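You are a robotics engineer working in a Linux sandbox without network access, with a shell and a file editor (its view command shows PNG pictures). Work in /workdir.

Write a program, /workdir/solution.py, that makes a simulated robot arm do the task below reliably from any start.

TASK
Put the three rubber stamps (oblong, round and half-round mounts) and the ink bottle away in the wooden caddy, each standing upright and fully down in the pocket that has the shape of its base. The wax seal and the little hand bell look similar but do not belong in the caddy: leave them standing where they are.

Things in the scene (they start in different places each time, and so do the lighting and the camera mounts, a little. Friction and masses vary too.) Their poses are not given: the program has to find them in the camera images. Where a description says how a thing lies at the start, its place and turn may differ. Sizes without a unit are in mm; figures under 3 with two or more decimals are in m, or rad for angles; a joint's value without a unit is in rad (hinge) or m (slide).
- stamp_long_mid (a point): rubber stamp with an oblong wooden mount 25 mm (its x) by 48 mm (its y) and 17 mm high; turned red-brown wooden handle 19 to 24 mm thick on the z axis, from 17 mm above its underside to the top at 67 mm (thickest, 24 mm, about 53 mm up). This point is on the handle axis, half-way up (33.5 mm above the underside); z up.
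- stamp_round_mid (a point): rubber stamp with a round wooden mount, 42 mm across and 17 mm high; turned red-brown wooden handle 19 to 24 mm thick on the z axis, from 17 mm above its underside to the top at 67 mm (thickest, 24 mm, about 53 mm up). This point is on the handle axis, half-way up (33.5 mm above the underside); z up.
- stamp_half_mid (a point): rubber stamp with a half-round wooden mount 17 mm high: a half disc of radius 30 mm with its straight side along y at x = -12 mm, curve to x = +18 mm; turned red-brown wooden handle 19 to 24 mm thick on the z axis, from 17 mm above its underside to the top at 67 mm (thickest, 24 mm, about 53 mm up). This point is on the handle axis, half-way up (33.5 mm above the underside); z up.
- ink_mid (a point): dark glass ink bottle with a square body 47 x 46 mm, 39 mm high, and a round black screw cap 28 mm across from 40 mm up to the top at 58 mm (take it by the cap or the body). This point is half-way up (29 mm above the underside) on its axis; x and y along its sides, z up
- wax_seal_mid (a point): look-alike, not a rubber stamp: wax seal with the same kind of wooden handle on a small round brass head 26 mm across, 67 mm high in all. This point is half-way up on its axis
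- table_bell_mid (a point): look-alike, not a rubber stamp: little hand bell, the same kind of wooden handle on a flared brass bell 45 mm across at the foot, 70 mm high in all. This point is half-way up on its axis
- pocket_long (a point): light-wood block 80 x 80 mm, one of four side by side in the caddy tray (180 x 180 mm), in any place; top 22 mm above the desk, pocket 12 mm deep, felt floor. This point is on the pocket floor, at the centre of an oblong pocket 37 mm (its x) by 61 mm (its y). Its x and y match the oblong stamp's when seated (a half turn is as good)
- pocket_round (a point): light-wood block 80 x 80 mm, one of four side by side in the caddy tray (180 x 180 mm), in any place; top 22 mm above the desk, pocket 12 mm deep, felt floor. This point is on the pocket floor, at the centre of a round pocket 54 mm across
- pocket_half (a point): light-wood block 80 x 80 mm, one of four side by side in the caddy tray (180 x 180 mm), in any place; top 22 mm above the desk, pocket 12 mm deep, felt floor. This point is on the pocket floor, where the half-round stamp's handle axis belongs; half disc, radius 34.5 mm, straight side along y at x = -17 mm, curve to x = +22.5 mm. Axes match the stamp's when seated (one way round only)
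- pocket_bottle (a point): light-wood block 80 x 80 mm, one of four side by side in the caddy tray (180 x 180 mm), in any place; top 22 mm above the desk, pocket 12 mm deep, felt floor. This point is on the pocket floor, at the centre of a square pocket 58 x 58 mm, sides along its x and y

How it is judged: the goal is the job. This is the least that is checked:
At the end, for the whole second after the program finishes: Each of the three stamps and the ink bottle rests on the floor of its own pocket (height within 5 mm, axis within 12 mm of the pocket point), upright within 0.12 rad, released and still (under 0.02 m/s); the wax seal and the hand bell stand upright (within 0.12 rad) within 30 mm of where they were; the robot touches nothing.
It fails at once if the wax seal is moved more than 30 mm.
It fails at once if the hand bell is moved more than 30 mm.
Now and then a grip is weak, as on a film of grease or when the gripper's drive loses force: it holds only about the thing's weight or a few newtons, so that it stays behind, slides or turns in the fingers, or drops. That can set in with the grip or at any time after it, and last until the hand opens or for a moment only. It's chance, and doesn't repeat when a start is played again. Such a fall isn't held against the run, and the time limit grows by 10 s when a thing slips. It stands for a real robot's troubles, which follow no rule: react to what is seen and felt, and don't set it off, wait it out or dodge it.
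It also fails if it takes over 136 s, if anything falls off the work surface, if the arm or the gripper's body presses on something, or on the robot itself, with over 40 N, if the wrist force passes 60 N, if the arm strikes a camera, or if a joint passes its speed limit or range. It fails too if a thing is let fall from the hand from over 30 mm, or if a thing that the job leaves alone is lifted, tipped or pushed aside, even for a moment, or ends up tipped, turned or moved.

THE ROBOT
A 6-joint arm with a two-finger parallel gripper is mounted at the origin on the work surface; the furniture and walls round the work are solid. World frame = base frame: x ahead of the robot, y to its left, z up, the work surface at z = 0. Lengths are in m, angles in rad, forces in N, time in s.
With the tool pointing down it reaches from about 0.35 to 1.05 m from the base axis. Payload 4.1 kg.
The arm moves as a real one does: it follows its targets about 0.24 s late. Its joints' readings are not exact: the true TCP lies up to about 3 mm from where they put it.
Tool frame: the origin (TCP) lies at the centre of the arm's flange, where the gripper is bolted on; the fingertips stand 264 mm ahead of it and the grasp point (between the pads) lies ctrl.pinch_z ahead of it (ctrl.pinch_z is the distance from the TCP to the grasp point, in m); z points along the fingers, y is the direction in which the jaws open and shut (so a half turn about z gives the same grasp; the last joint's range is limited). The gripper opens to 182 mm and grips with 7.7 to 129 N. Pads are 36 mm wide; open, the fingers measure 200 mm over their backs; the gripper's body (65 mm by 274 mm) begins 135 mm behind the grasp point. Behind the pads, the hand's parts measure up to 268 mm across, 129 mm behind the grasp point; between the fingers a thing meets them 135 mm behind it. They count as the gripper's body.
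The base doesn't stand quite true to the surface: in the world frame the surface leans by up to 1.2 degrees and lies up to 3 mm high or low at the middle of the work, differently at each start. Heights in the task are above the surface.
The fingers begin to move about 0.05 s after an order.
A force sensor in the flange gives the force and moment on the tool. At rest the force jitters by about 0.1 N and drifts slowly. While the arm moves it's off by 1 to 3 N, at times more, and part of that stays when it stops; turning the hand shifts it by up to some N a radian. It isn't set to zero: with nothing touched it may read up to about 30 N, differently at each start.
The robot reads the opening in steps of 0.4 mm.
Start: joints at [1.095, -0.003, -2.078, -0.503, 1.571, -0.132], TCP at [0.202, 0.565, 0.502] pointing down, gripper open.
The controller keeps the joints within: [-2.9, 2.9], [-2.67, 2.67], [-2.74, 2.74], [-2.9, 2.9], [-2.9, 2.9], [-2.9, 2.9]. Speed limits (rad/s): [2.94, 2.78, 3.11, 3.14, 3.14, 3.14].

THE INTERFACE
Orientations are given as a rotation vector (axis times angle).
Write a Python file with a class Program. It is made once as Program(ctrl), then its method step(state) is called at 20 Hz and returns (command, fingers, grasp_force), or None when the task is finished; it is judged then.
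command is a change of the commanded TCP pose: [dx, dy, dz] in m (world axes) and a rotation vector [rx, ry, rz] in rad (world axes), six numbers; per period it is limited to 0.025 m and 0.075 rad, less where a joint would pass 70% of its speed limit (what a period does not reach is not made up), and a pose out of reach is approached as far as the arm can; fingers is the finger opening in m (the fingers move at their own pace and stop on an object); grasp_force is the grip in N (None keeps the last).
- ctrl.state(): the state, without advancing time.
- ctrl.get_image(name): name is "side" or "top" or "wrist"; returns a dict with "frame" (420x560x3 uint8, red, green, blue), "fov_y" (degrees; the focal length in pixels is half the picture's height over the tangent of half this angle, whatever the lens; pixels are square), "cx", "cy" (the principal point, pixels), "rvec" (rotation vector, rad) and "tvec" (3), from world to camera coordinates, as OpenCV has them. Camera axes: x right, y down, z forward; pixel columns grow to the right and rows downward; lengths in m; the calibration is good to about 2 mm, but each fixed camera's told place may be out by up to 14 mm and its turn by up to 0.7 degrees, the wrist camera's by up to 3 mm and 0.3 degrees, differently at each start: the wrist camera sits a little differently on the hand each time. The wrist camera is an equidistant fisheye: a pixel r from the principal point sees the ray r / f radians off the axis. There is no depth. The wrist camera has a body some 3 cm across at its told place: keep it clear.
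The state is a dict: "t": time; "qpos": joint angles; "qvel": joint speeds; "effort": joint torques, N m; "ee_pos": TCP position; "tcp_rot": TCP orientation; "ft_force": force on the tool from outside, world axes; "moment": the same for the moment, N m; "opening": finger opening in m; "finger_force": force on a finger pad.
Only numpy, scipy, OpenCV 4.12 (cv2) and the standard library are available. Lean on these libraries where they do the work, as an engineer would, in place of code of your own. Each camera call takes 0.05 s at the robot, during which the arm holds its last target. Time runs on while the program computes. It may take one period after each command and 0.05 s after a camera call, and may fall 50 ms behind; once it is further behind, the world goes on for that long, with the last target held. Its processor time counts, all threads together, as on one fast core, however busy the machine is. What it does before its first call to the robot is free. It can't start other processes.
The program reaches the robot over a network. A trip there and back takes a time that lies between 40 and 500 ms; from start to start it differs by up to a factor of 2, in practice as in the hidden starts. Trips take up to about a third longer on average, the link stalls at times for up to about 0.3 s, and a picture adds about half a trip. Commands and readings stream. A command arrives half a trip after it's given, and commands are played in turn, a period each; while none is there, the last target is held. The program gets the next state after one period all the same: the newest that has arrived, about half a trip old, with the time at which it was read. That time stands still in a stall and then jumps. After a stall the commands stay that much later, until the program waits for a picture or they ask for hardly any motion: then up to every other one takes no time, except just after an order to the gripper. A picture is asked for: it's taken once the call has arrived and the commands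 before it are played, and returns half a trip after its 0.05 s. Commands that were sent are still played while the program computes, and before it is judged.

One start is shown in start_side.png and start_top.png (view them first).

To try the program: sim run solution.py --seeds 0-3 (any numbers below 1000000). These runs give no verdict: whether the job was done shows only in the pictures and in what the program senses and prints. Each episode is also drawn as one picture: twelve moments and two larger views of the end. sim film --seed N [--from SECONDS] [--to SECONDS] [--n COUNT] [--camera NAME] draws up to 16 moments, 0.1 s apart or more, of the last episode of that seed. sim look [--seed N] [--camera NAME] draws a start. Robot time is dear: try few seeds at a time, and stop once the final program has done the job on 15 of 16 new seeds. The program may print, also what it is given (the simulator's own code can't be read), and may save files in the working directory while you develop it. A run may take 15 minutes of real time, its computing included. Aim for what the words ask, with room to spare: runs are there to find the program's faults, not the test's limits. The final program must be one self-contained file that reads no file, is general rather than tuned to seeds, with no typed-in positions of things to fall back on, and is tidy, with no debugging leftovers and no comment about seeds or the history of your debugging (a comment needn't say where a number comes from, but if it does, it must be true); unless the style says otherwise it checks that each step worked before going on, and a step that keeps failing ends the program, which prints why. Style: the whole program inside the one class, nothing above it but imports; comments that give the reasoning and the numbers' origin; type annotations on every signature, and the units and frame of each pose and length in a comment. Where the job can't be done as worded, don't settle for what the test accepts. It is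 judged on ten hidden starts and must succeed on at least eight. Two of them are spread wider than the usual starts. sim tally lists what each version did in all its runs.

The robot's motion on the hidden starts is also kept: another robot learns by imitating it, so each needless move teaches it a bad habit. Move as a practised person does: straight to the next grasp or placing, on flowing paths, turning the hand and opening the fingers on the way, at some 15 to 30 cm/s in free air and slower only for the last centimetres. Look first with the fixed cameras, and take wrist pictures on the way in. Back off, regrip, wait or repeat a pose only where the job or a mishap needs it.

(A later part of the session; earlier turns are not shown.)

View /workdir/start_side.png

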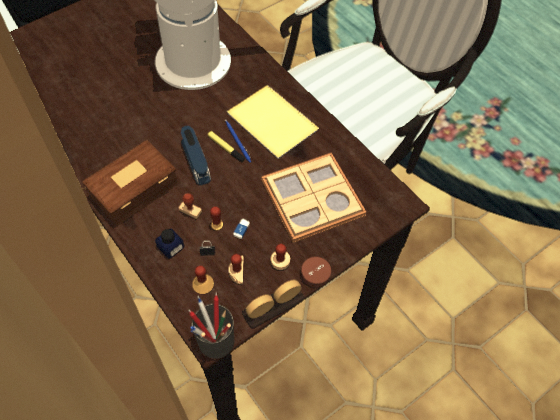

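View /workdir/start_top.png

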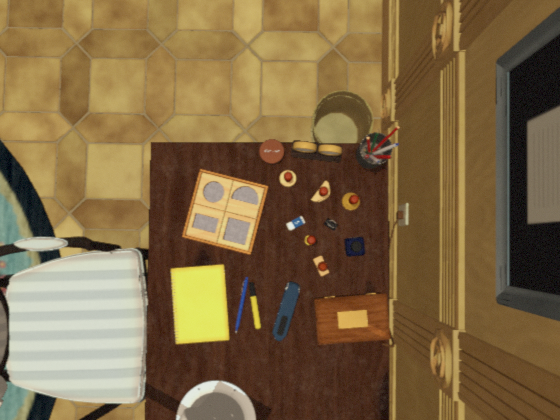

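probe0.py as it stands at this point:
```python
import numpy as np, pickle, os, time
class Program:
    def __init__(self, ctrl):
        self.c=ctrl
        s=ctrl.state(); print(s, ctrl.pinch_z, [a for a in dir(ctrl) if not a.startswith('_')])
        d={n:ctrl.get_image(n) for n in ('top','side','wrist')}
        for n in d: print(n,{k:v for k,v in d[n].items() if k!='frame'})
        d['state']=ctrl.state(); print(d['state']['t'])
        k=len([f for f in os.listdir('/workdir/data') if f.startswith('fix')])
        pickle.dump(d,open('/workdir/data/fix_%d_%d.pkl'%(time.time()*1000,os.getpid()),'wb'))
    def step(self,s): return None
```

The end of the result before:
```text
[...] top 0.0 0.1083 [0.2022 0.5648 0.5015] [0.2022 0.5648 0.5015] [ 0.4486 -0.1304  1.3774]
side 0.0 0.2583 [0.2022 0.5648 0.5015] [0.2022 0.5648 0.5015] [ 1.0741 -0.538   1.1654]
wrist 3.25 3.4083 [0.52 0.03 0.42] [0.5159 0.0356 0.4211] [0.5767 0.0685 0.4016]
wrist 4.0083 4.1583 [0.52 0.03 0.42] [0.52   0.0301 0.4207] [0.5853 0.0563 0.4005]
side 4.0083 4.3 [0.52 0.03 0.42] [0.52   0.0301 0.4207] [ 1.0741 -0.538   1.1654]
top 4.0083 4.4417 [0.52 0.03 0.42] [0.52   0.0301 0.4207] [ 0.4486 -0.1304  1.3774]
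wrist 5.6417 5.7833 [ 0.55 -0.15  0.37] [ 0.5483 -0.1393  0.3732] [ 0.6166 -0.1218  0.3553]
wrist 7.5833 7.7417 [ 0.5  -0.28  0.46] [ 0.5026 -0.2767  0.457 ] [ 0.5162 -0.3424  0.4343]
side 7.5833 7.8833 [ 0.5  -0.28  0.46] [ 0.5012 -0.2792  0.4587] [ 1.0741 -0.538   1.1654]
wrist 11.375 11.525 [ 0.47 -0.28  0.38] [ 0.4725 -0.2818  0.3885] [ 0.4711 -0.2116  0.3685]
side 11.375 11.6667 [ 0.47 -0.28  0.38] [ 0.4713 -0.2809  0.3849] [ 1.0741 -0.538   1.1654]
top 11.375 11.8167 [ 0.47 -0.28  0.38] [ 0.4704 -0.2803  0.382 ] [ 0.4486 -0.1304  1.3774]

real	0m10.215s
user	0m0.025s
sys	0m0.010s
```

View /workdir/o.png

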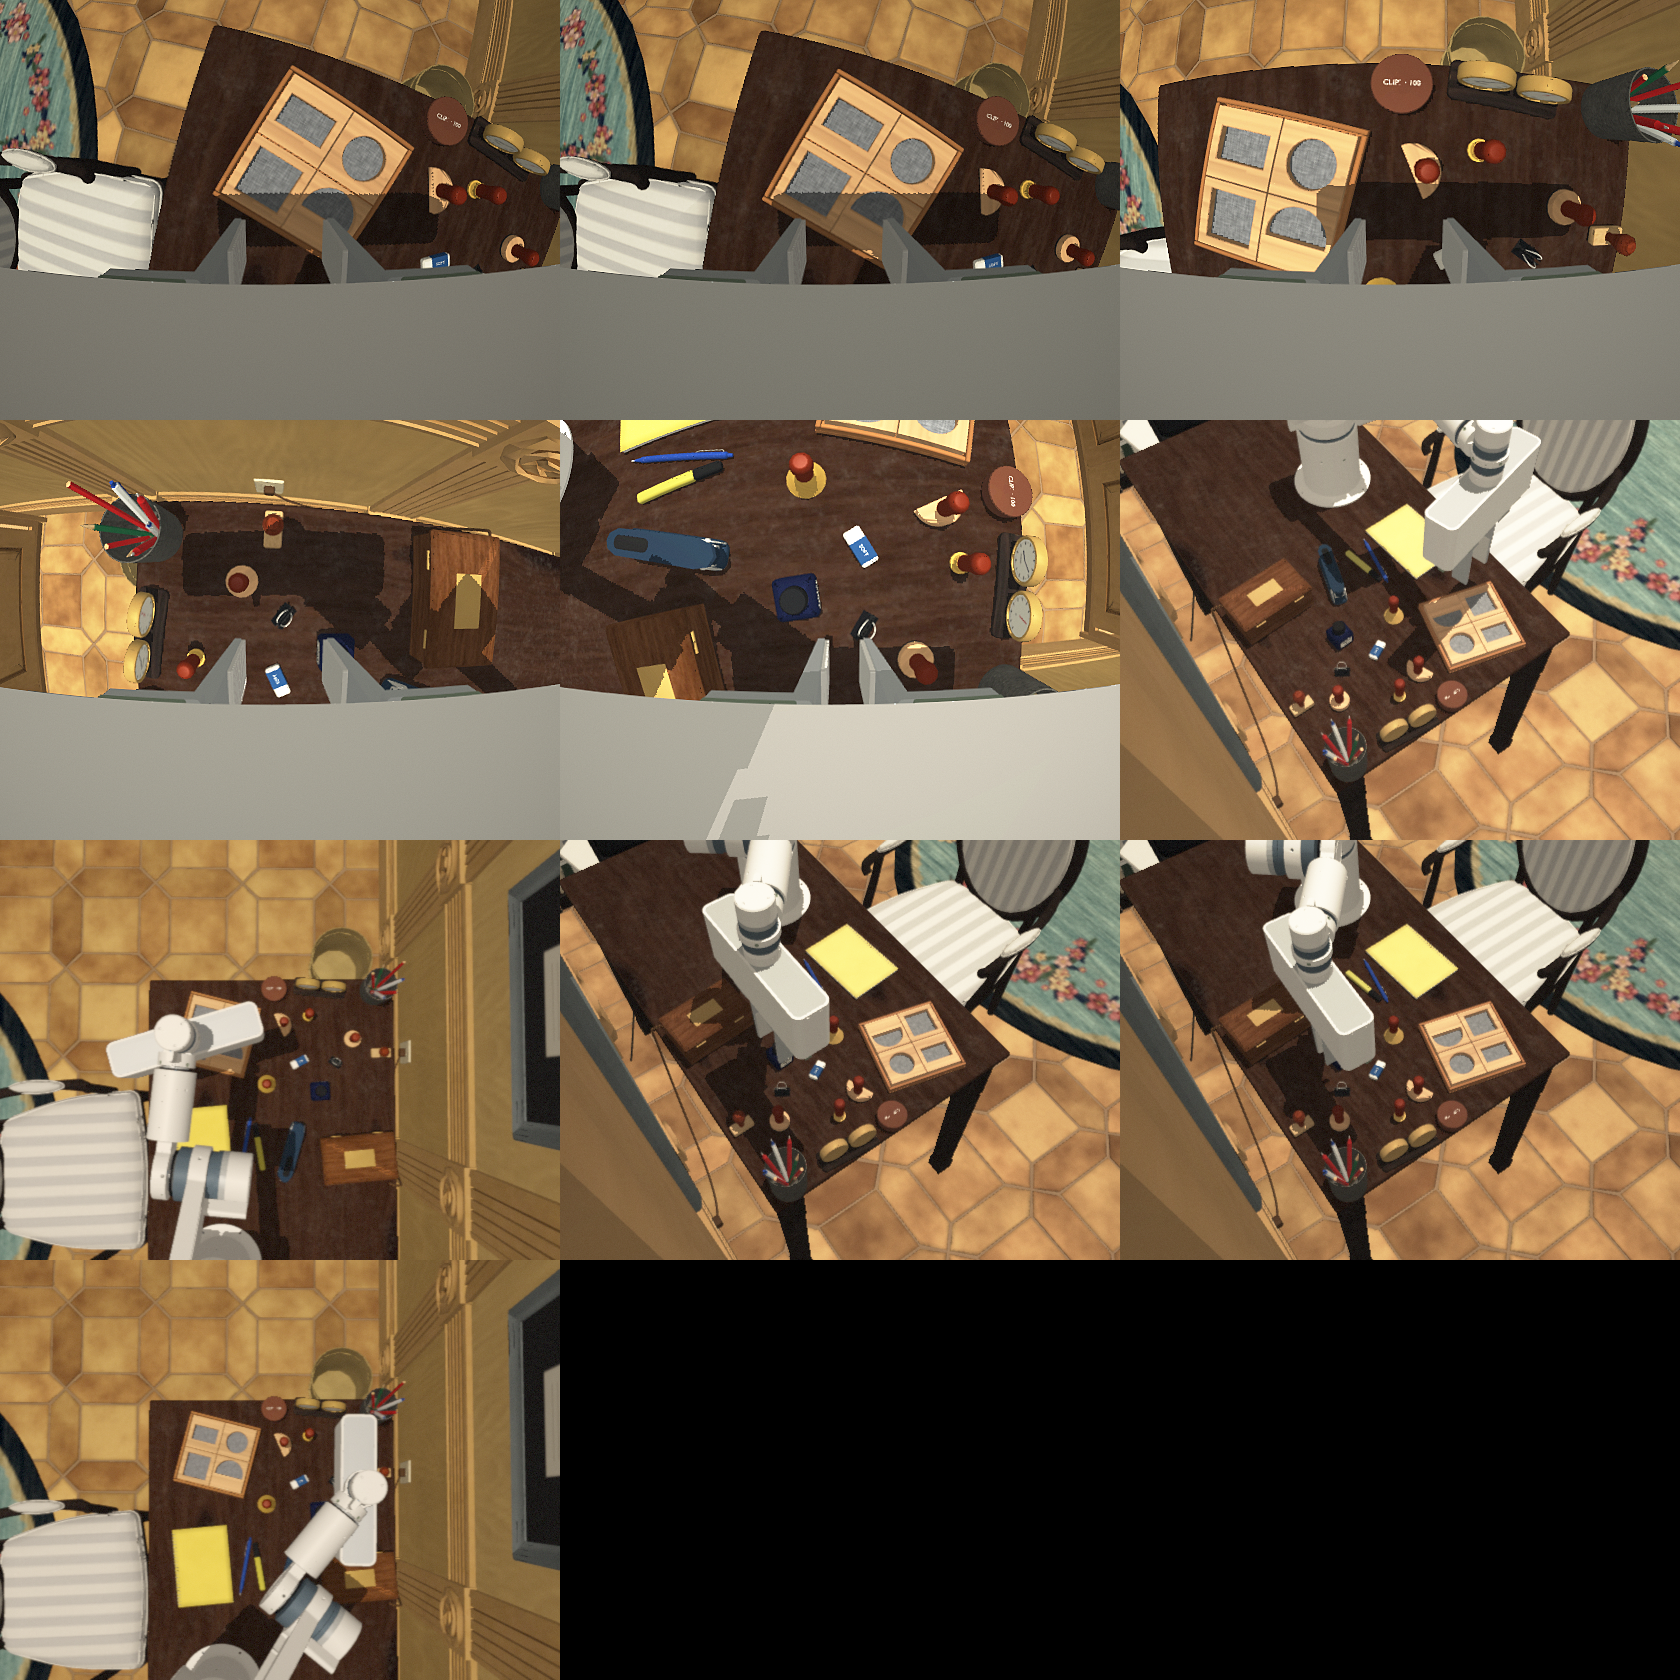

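```bash
cd /workdir; sed -i '/print(/d; s/^        s=ctrl.state().*//' probe0.py; cat > probe0.py <<'E'
import numpy as np, pickle, os, time
class Program:
    def __init__(self, ctrl):
        d={n:ctrl.get_image(n) for n in ('top','side')}
        d['state']=ctrl.state()
        fn='/workdir/data/fix_%d_%d.pkl'%(time.time()*1000,os.getpid())
        print(fn,d['state']['t'])
        pickle.dump(d,open(fn,'wb'))
    def step(self,s): return None
E
sim run probe0.py --seeds 2-23 | grep -E "^seed|pkl" | paste - - | tee map.txt
cat > v3.py <<'E'
import pickle,glob,numpy as np,cv2,re,os
from scipy.spatial.transform import Rotation as R
for l in open('map.txt'):
    m=re.match(r'seed (\d+).*(/workdir\S+pkl)',l)
    if m and os.path.exists(m[2]): os.rename(m[2],'data/start_%03d.pkl'%int(m[1]))
for i,f in enumerate(sorted(glob.glob('data/fix*'))): os.rename(f,'data/start_%03d.pkl'%i)
ims=[]
for f in sorted(glob.glob('data/start*')):
    d=pickle.load(open(f,'rb'))
    c=d['top'];Rc=R.from_rotvec(c['rvec']).as_matrix()
    fo=210/np.tan(np.radians(c['fov_y'])/2)
    X,Y=np.meshgrid(np.arange(-0.22,0.5,0.0015),np.arange(0.76,0.28,-0.0015))
    P=np.stack([Y,-X,0*X],-1)@Rc.T+c['tvec']
    im=cv2.remap(c['frame'],(P[...,0]/P[...,2]*fo+c['cx']).astype('f4'),(P[...,1]/P[...,2]*fo+c['cy']).astype('f4'),cv2.INTER_CUBIC)
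    cv2.putText(im,f[-7:-4],(5,20),0,0.6,(255,255,255),2)
    ims.append(im)
cv2.imwrite('o.png',np.vstack([np.hstack(ims[i:i+4]) for i in range(0,24,4)])[...,::-1])
E
python3 v3.py
```

View /workdir/o.png

```text
seed 2: ran (1.59 s)	    /workdir/data/fix_1799223223339_1056.pkl 0.2583
seed 3: ran (1.62 s)	    /workdir/data/fix_1799223223582_1055.pkl 0.2917
seed 4: ran (1.56 s)	    /workdir/data/fix_1799223224532_1058.pkl 0.2333
seed 5: ran (1.53 s)	    /workdir/data/fix_1799223224438_1059.pkl 0.2167
seed 6: ran (1.62 s)	    /workdir/data/fix_1799223226257_1088.pkl 0.2833
seed 7: ran (1.58 s)	    /workdir/data/fix_1799223226571_1091.pkl 0.2583
seed 8: ran (1.6 s)	    /workdir/data/fix_1799223227400_1094.pkl 0.2667
seed 9: ran (1.61 s)	    /workdir/data/fix_1799223227549_1102.pkl 0.275
seed 10: ran (1.64 s)	    /workdir/data/fix_1799223228724_1120.pkl 0.3
seed 11: ran (1.56 s)	    /workdir/data/fix_1799223229388_1123.pkl 0.2333
seed 12: ran (1.57 s)	    /workdir/data/fix_1799223230226_1131.pkl 0.25
seed 13: ran (1.58 s)	    /workdir/data/fix_1799223230113_1134.pkl 0.2583
seed 14: ran (1.55 s)	    /workdir/data/fix_1799223231218_1152.pkl 0.225
seed 15: ran (1.65 s)	    /workdir/data/fix_1799223232199_1155.pkl 0.3083
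seed 16: ran (1.6 s)	    /workdir/data/fix_1799223233036_1163.pkl 0.2667
seed 17: ran (1.59 s)	    /workdir/data/fix_1799223232565_1166.pkl 0.2583
seed 18: ran (1.57 s)	    /workdir/data/fix_1799223233849_1179.pkl 0.2417
seed 19: ran (1.61 s)	    /workdir/data/fix_1799223234807_1187.pkl 0.275
seed 20: ran (1.53 s)	    /workdir/data/fix_1799223234983_1195.pkl 0.2167
seed 21: ran (1.61 s)	    /workdir/data/fix_1799223235614_1198.pkl 0.275
seed 22: ran (1.61 s)	    /workdir/data/fix_1799223236448_1211.pkl 0.275
seed 23: ran (1.53 s)	    /workdir/data/fix_1799223236893_1219.pkl 0.2167
```

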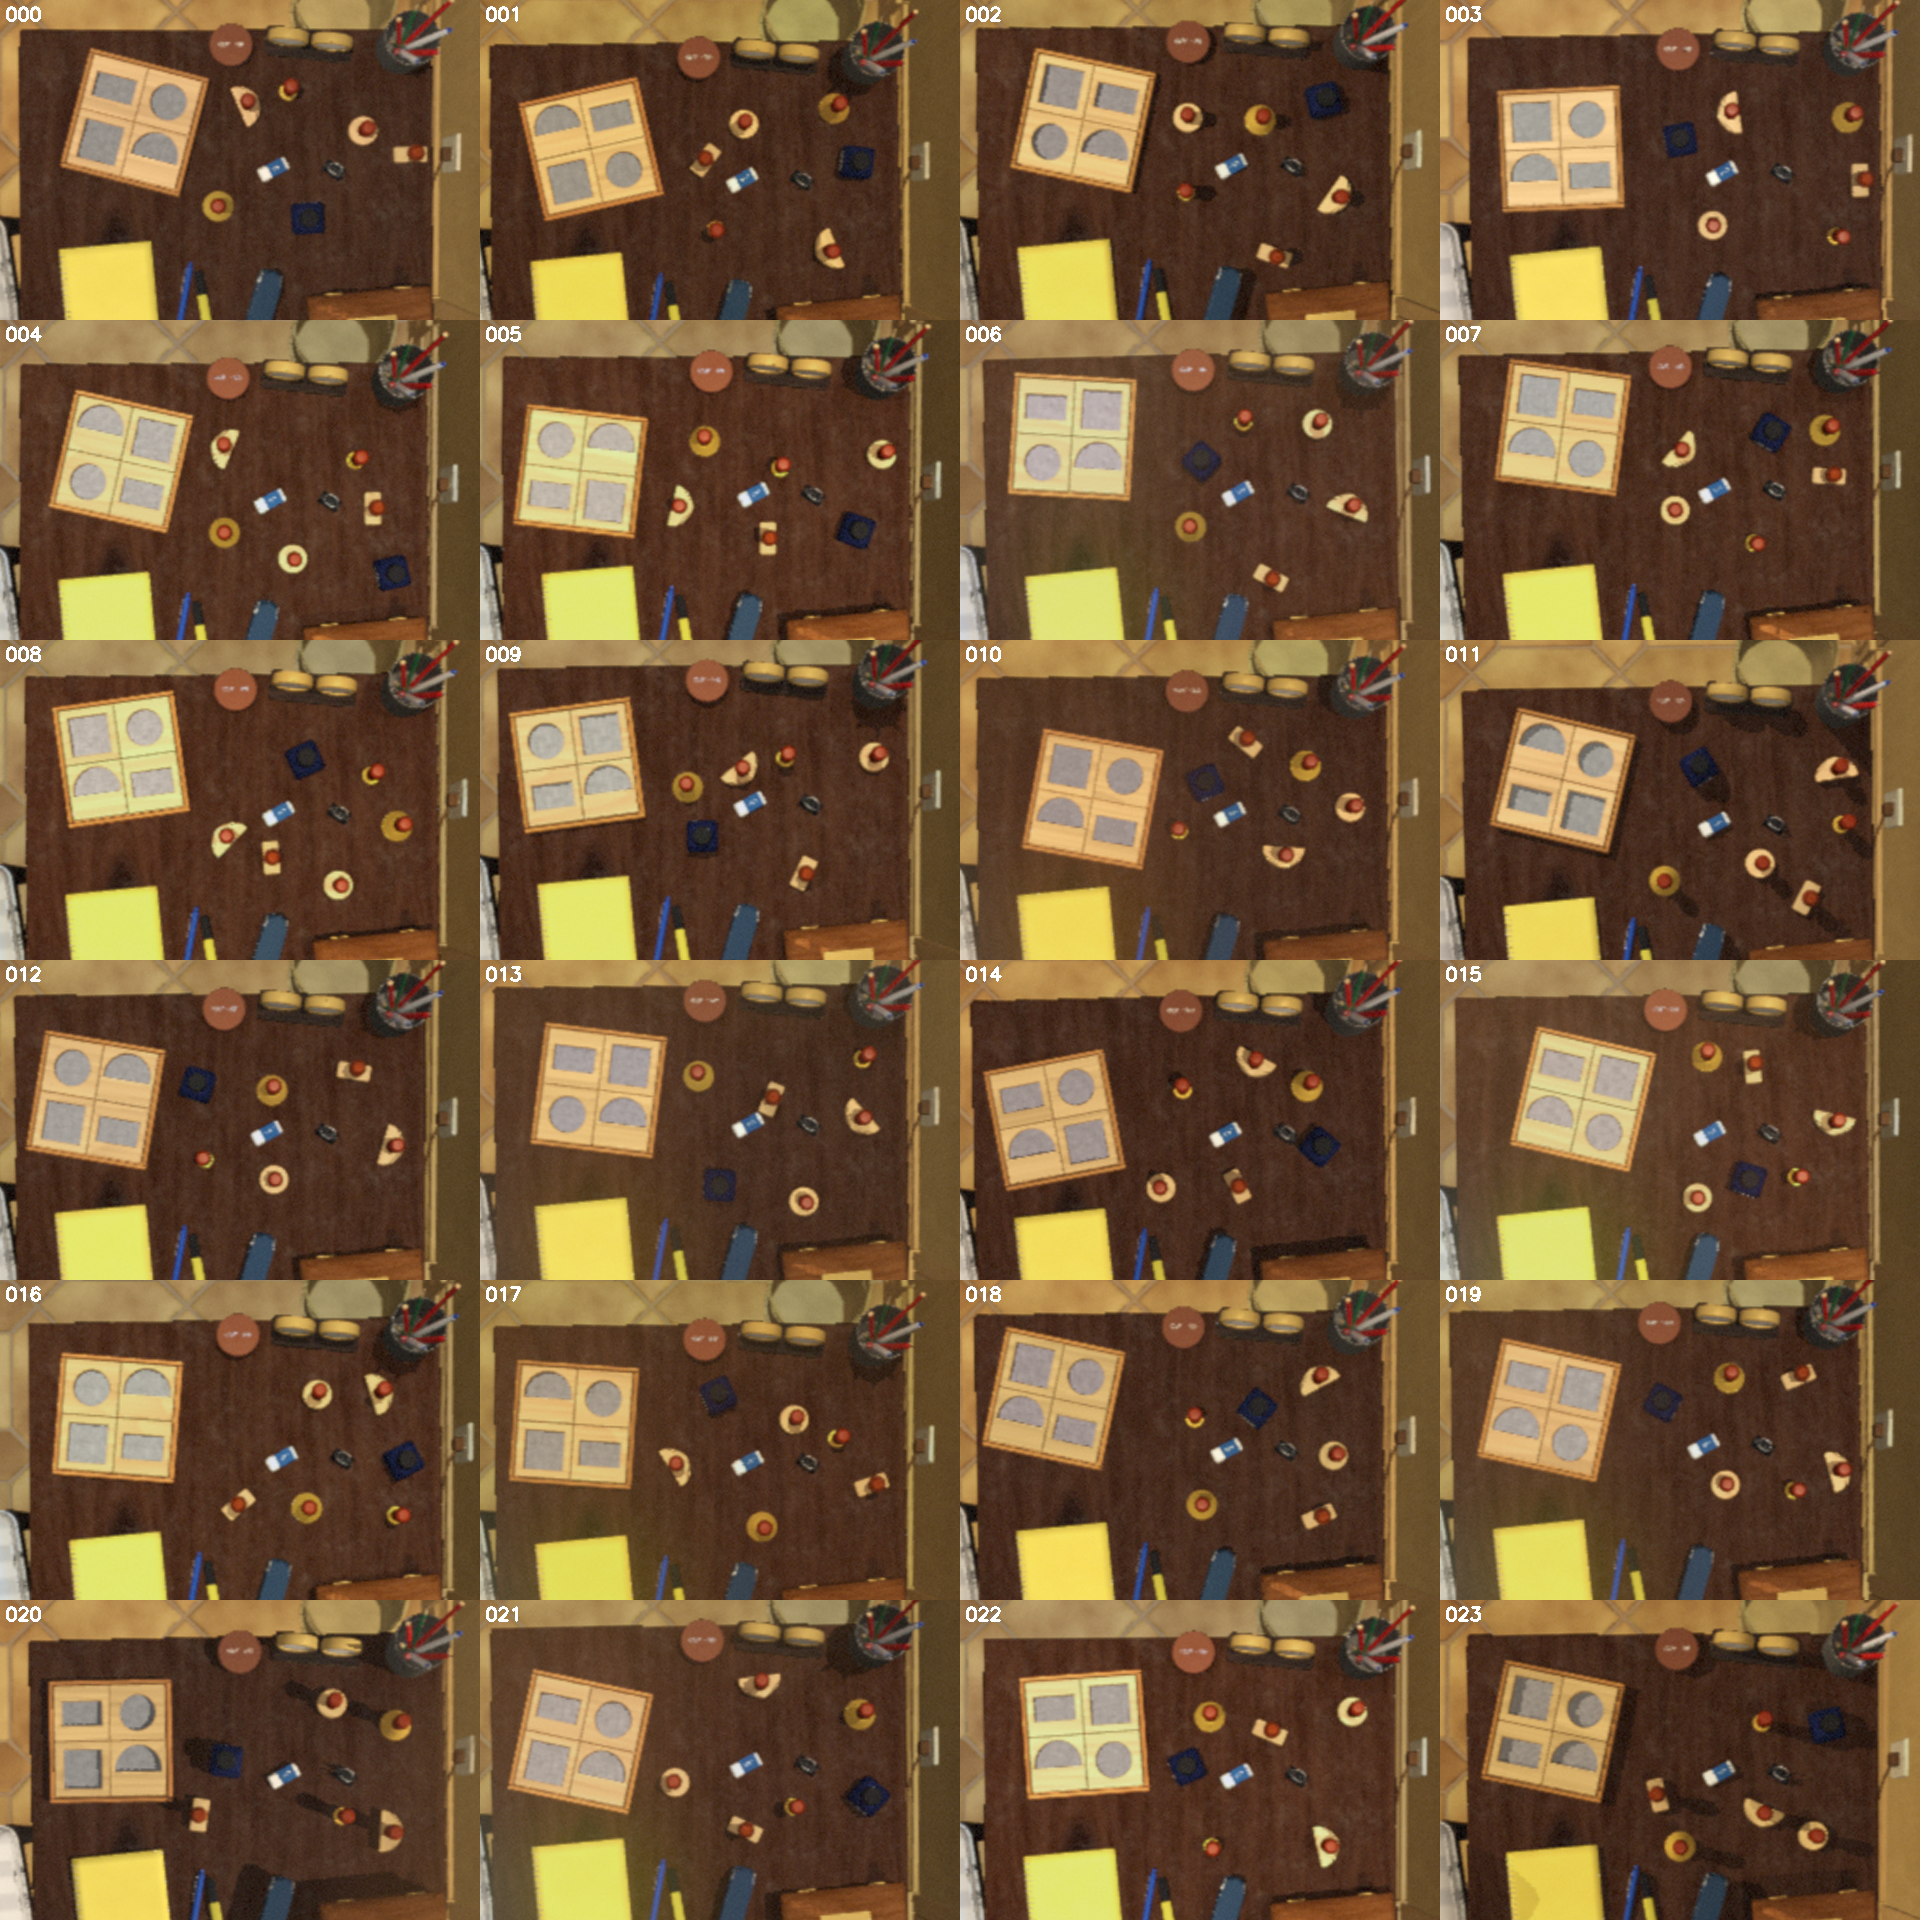

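```bash
cd /workdir; cat > v4.py <<'E'
import pickle,glob,numpy as np,cv2
log,pics=pickle.load(open(sorted(glob.glob('data/p1*'))[-1],'rb'))
for i,d in enumerate(pics): print(i,d['name'])
def crop(i,x,y,w,h,k):
    im=cv2.resize(pics[i]['frame'][y:y+h,x:x+w],None,fx=k,fy=k,interpolation=cv2.INTER_CUBIC).copy()
    for u in range((x+19)//20*20,x+w,20): cv2.putText(im,str(u),(int((u-x+.5)*k),12),0,.4,(0,255,0)); cv2.line(im,(int((u-x+.5)*k),0),(int((u-x+.5)*k),25),(0,255,0))
    for v in range((y+19)//20*20,y+h,20): cv2.putText(im,str(v),(0,int((v-y+.5)*k)),0,.4,(0,255,0)); cv2.line(im,(0,int((v-y+.5)*k)),(35,int((v-y+.5)*k)),(0,255,0))
    return im
a=[crop(7,50,30,140,140,6),crop(0,330,100,140,140,6),crop(1,170,270,140,140,6),crop(9,190,160,140,140,6)]
cv2.imwrite('o.png',np.vstack([np.hstack(a[:2]),np.hstack(a[2:])])[...,::-1])
cv2.imwrite('o2.png',np.vstack([crop(7,0,0,560,300,3),crop(9,0,0,560,300,3)])[...,::-1])
E
python3 v4.py
```

View /workdir/o.png

View /workdir/o2.png

```text
0 top
1 side
2 wrist
3 wrist
4 side
5 top
6 wrist
7 wrist
8 side
9 wrist
10 side
11 top
```

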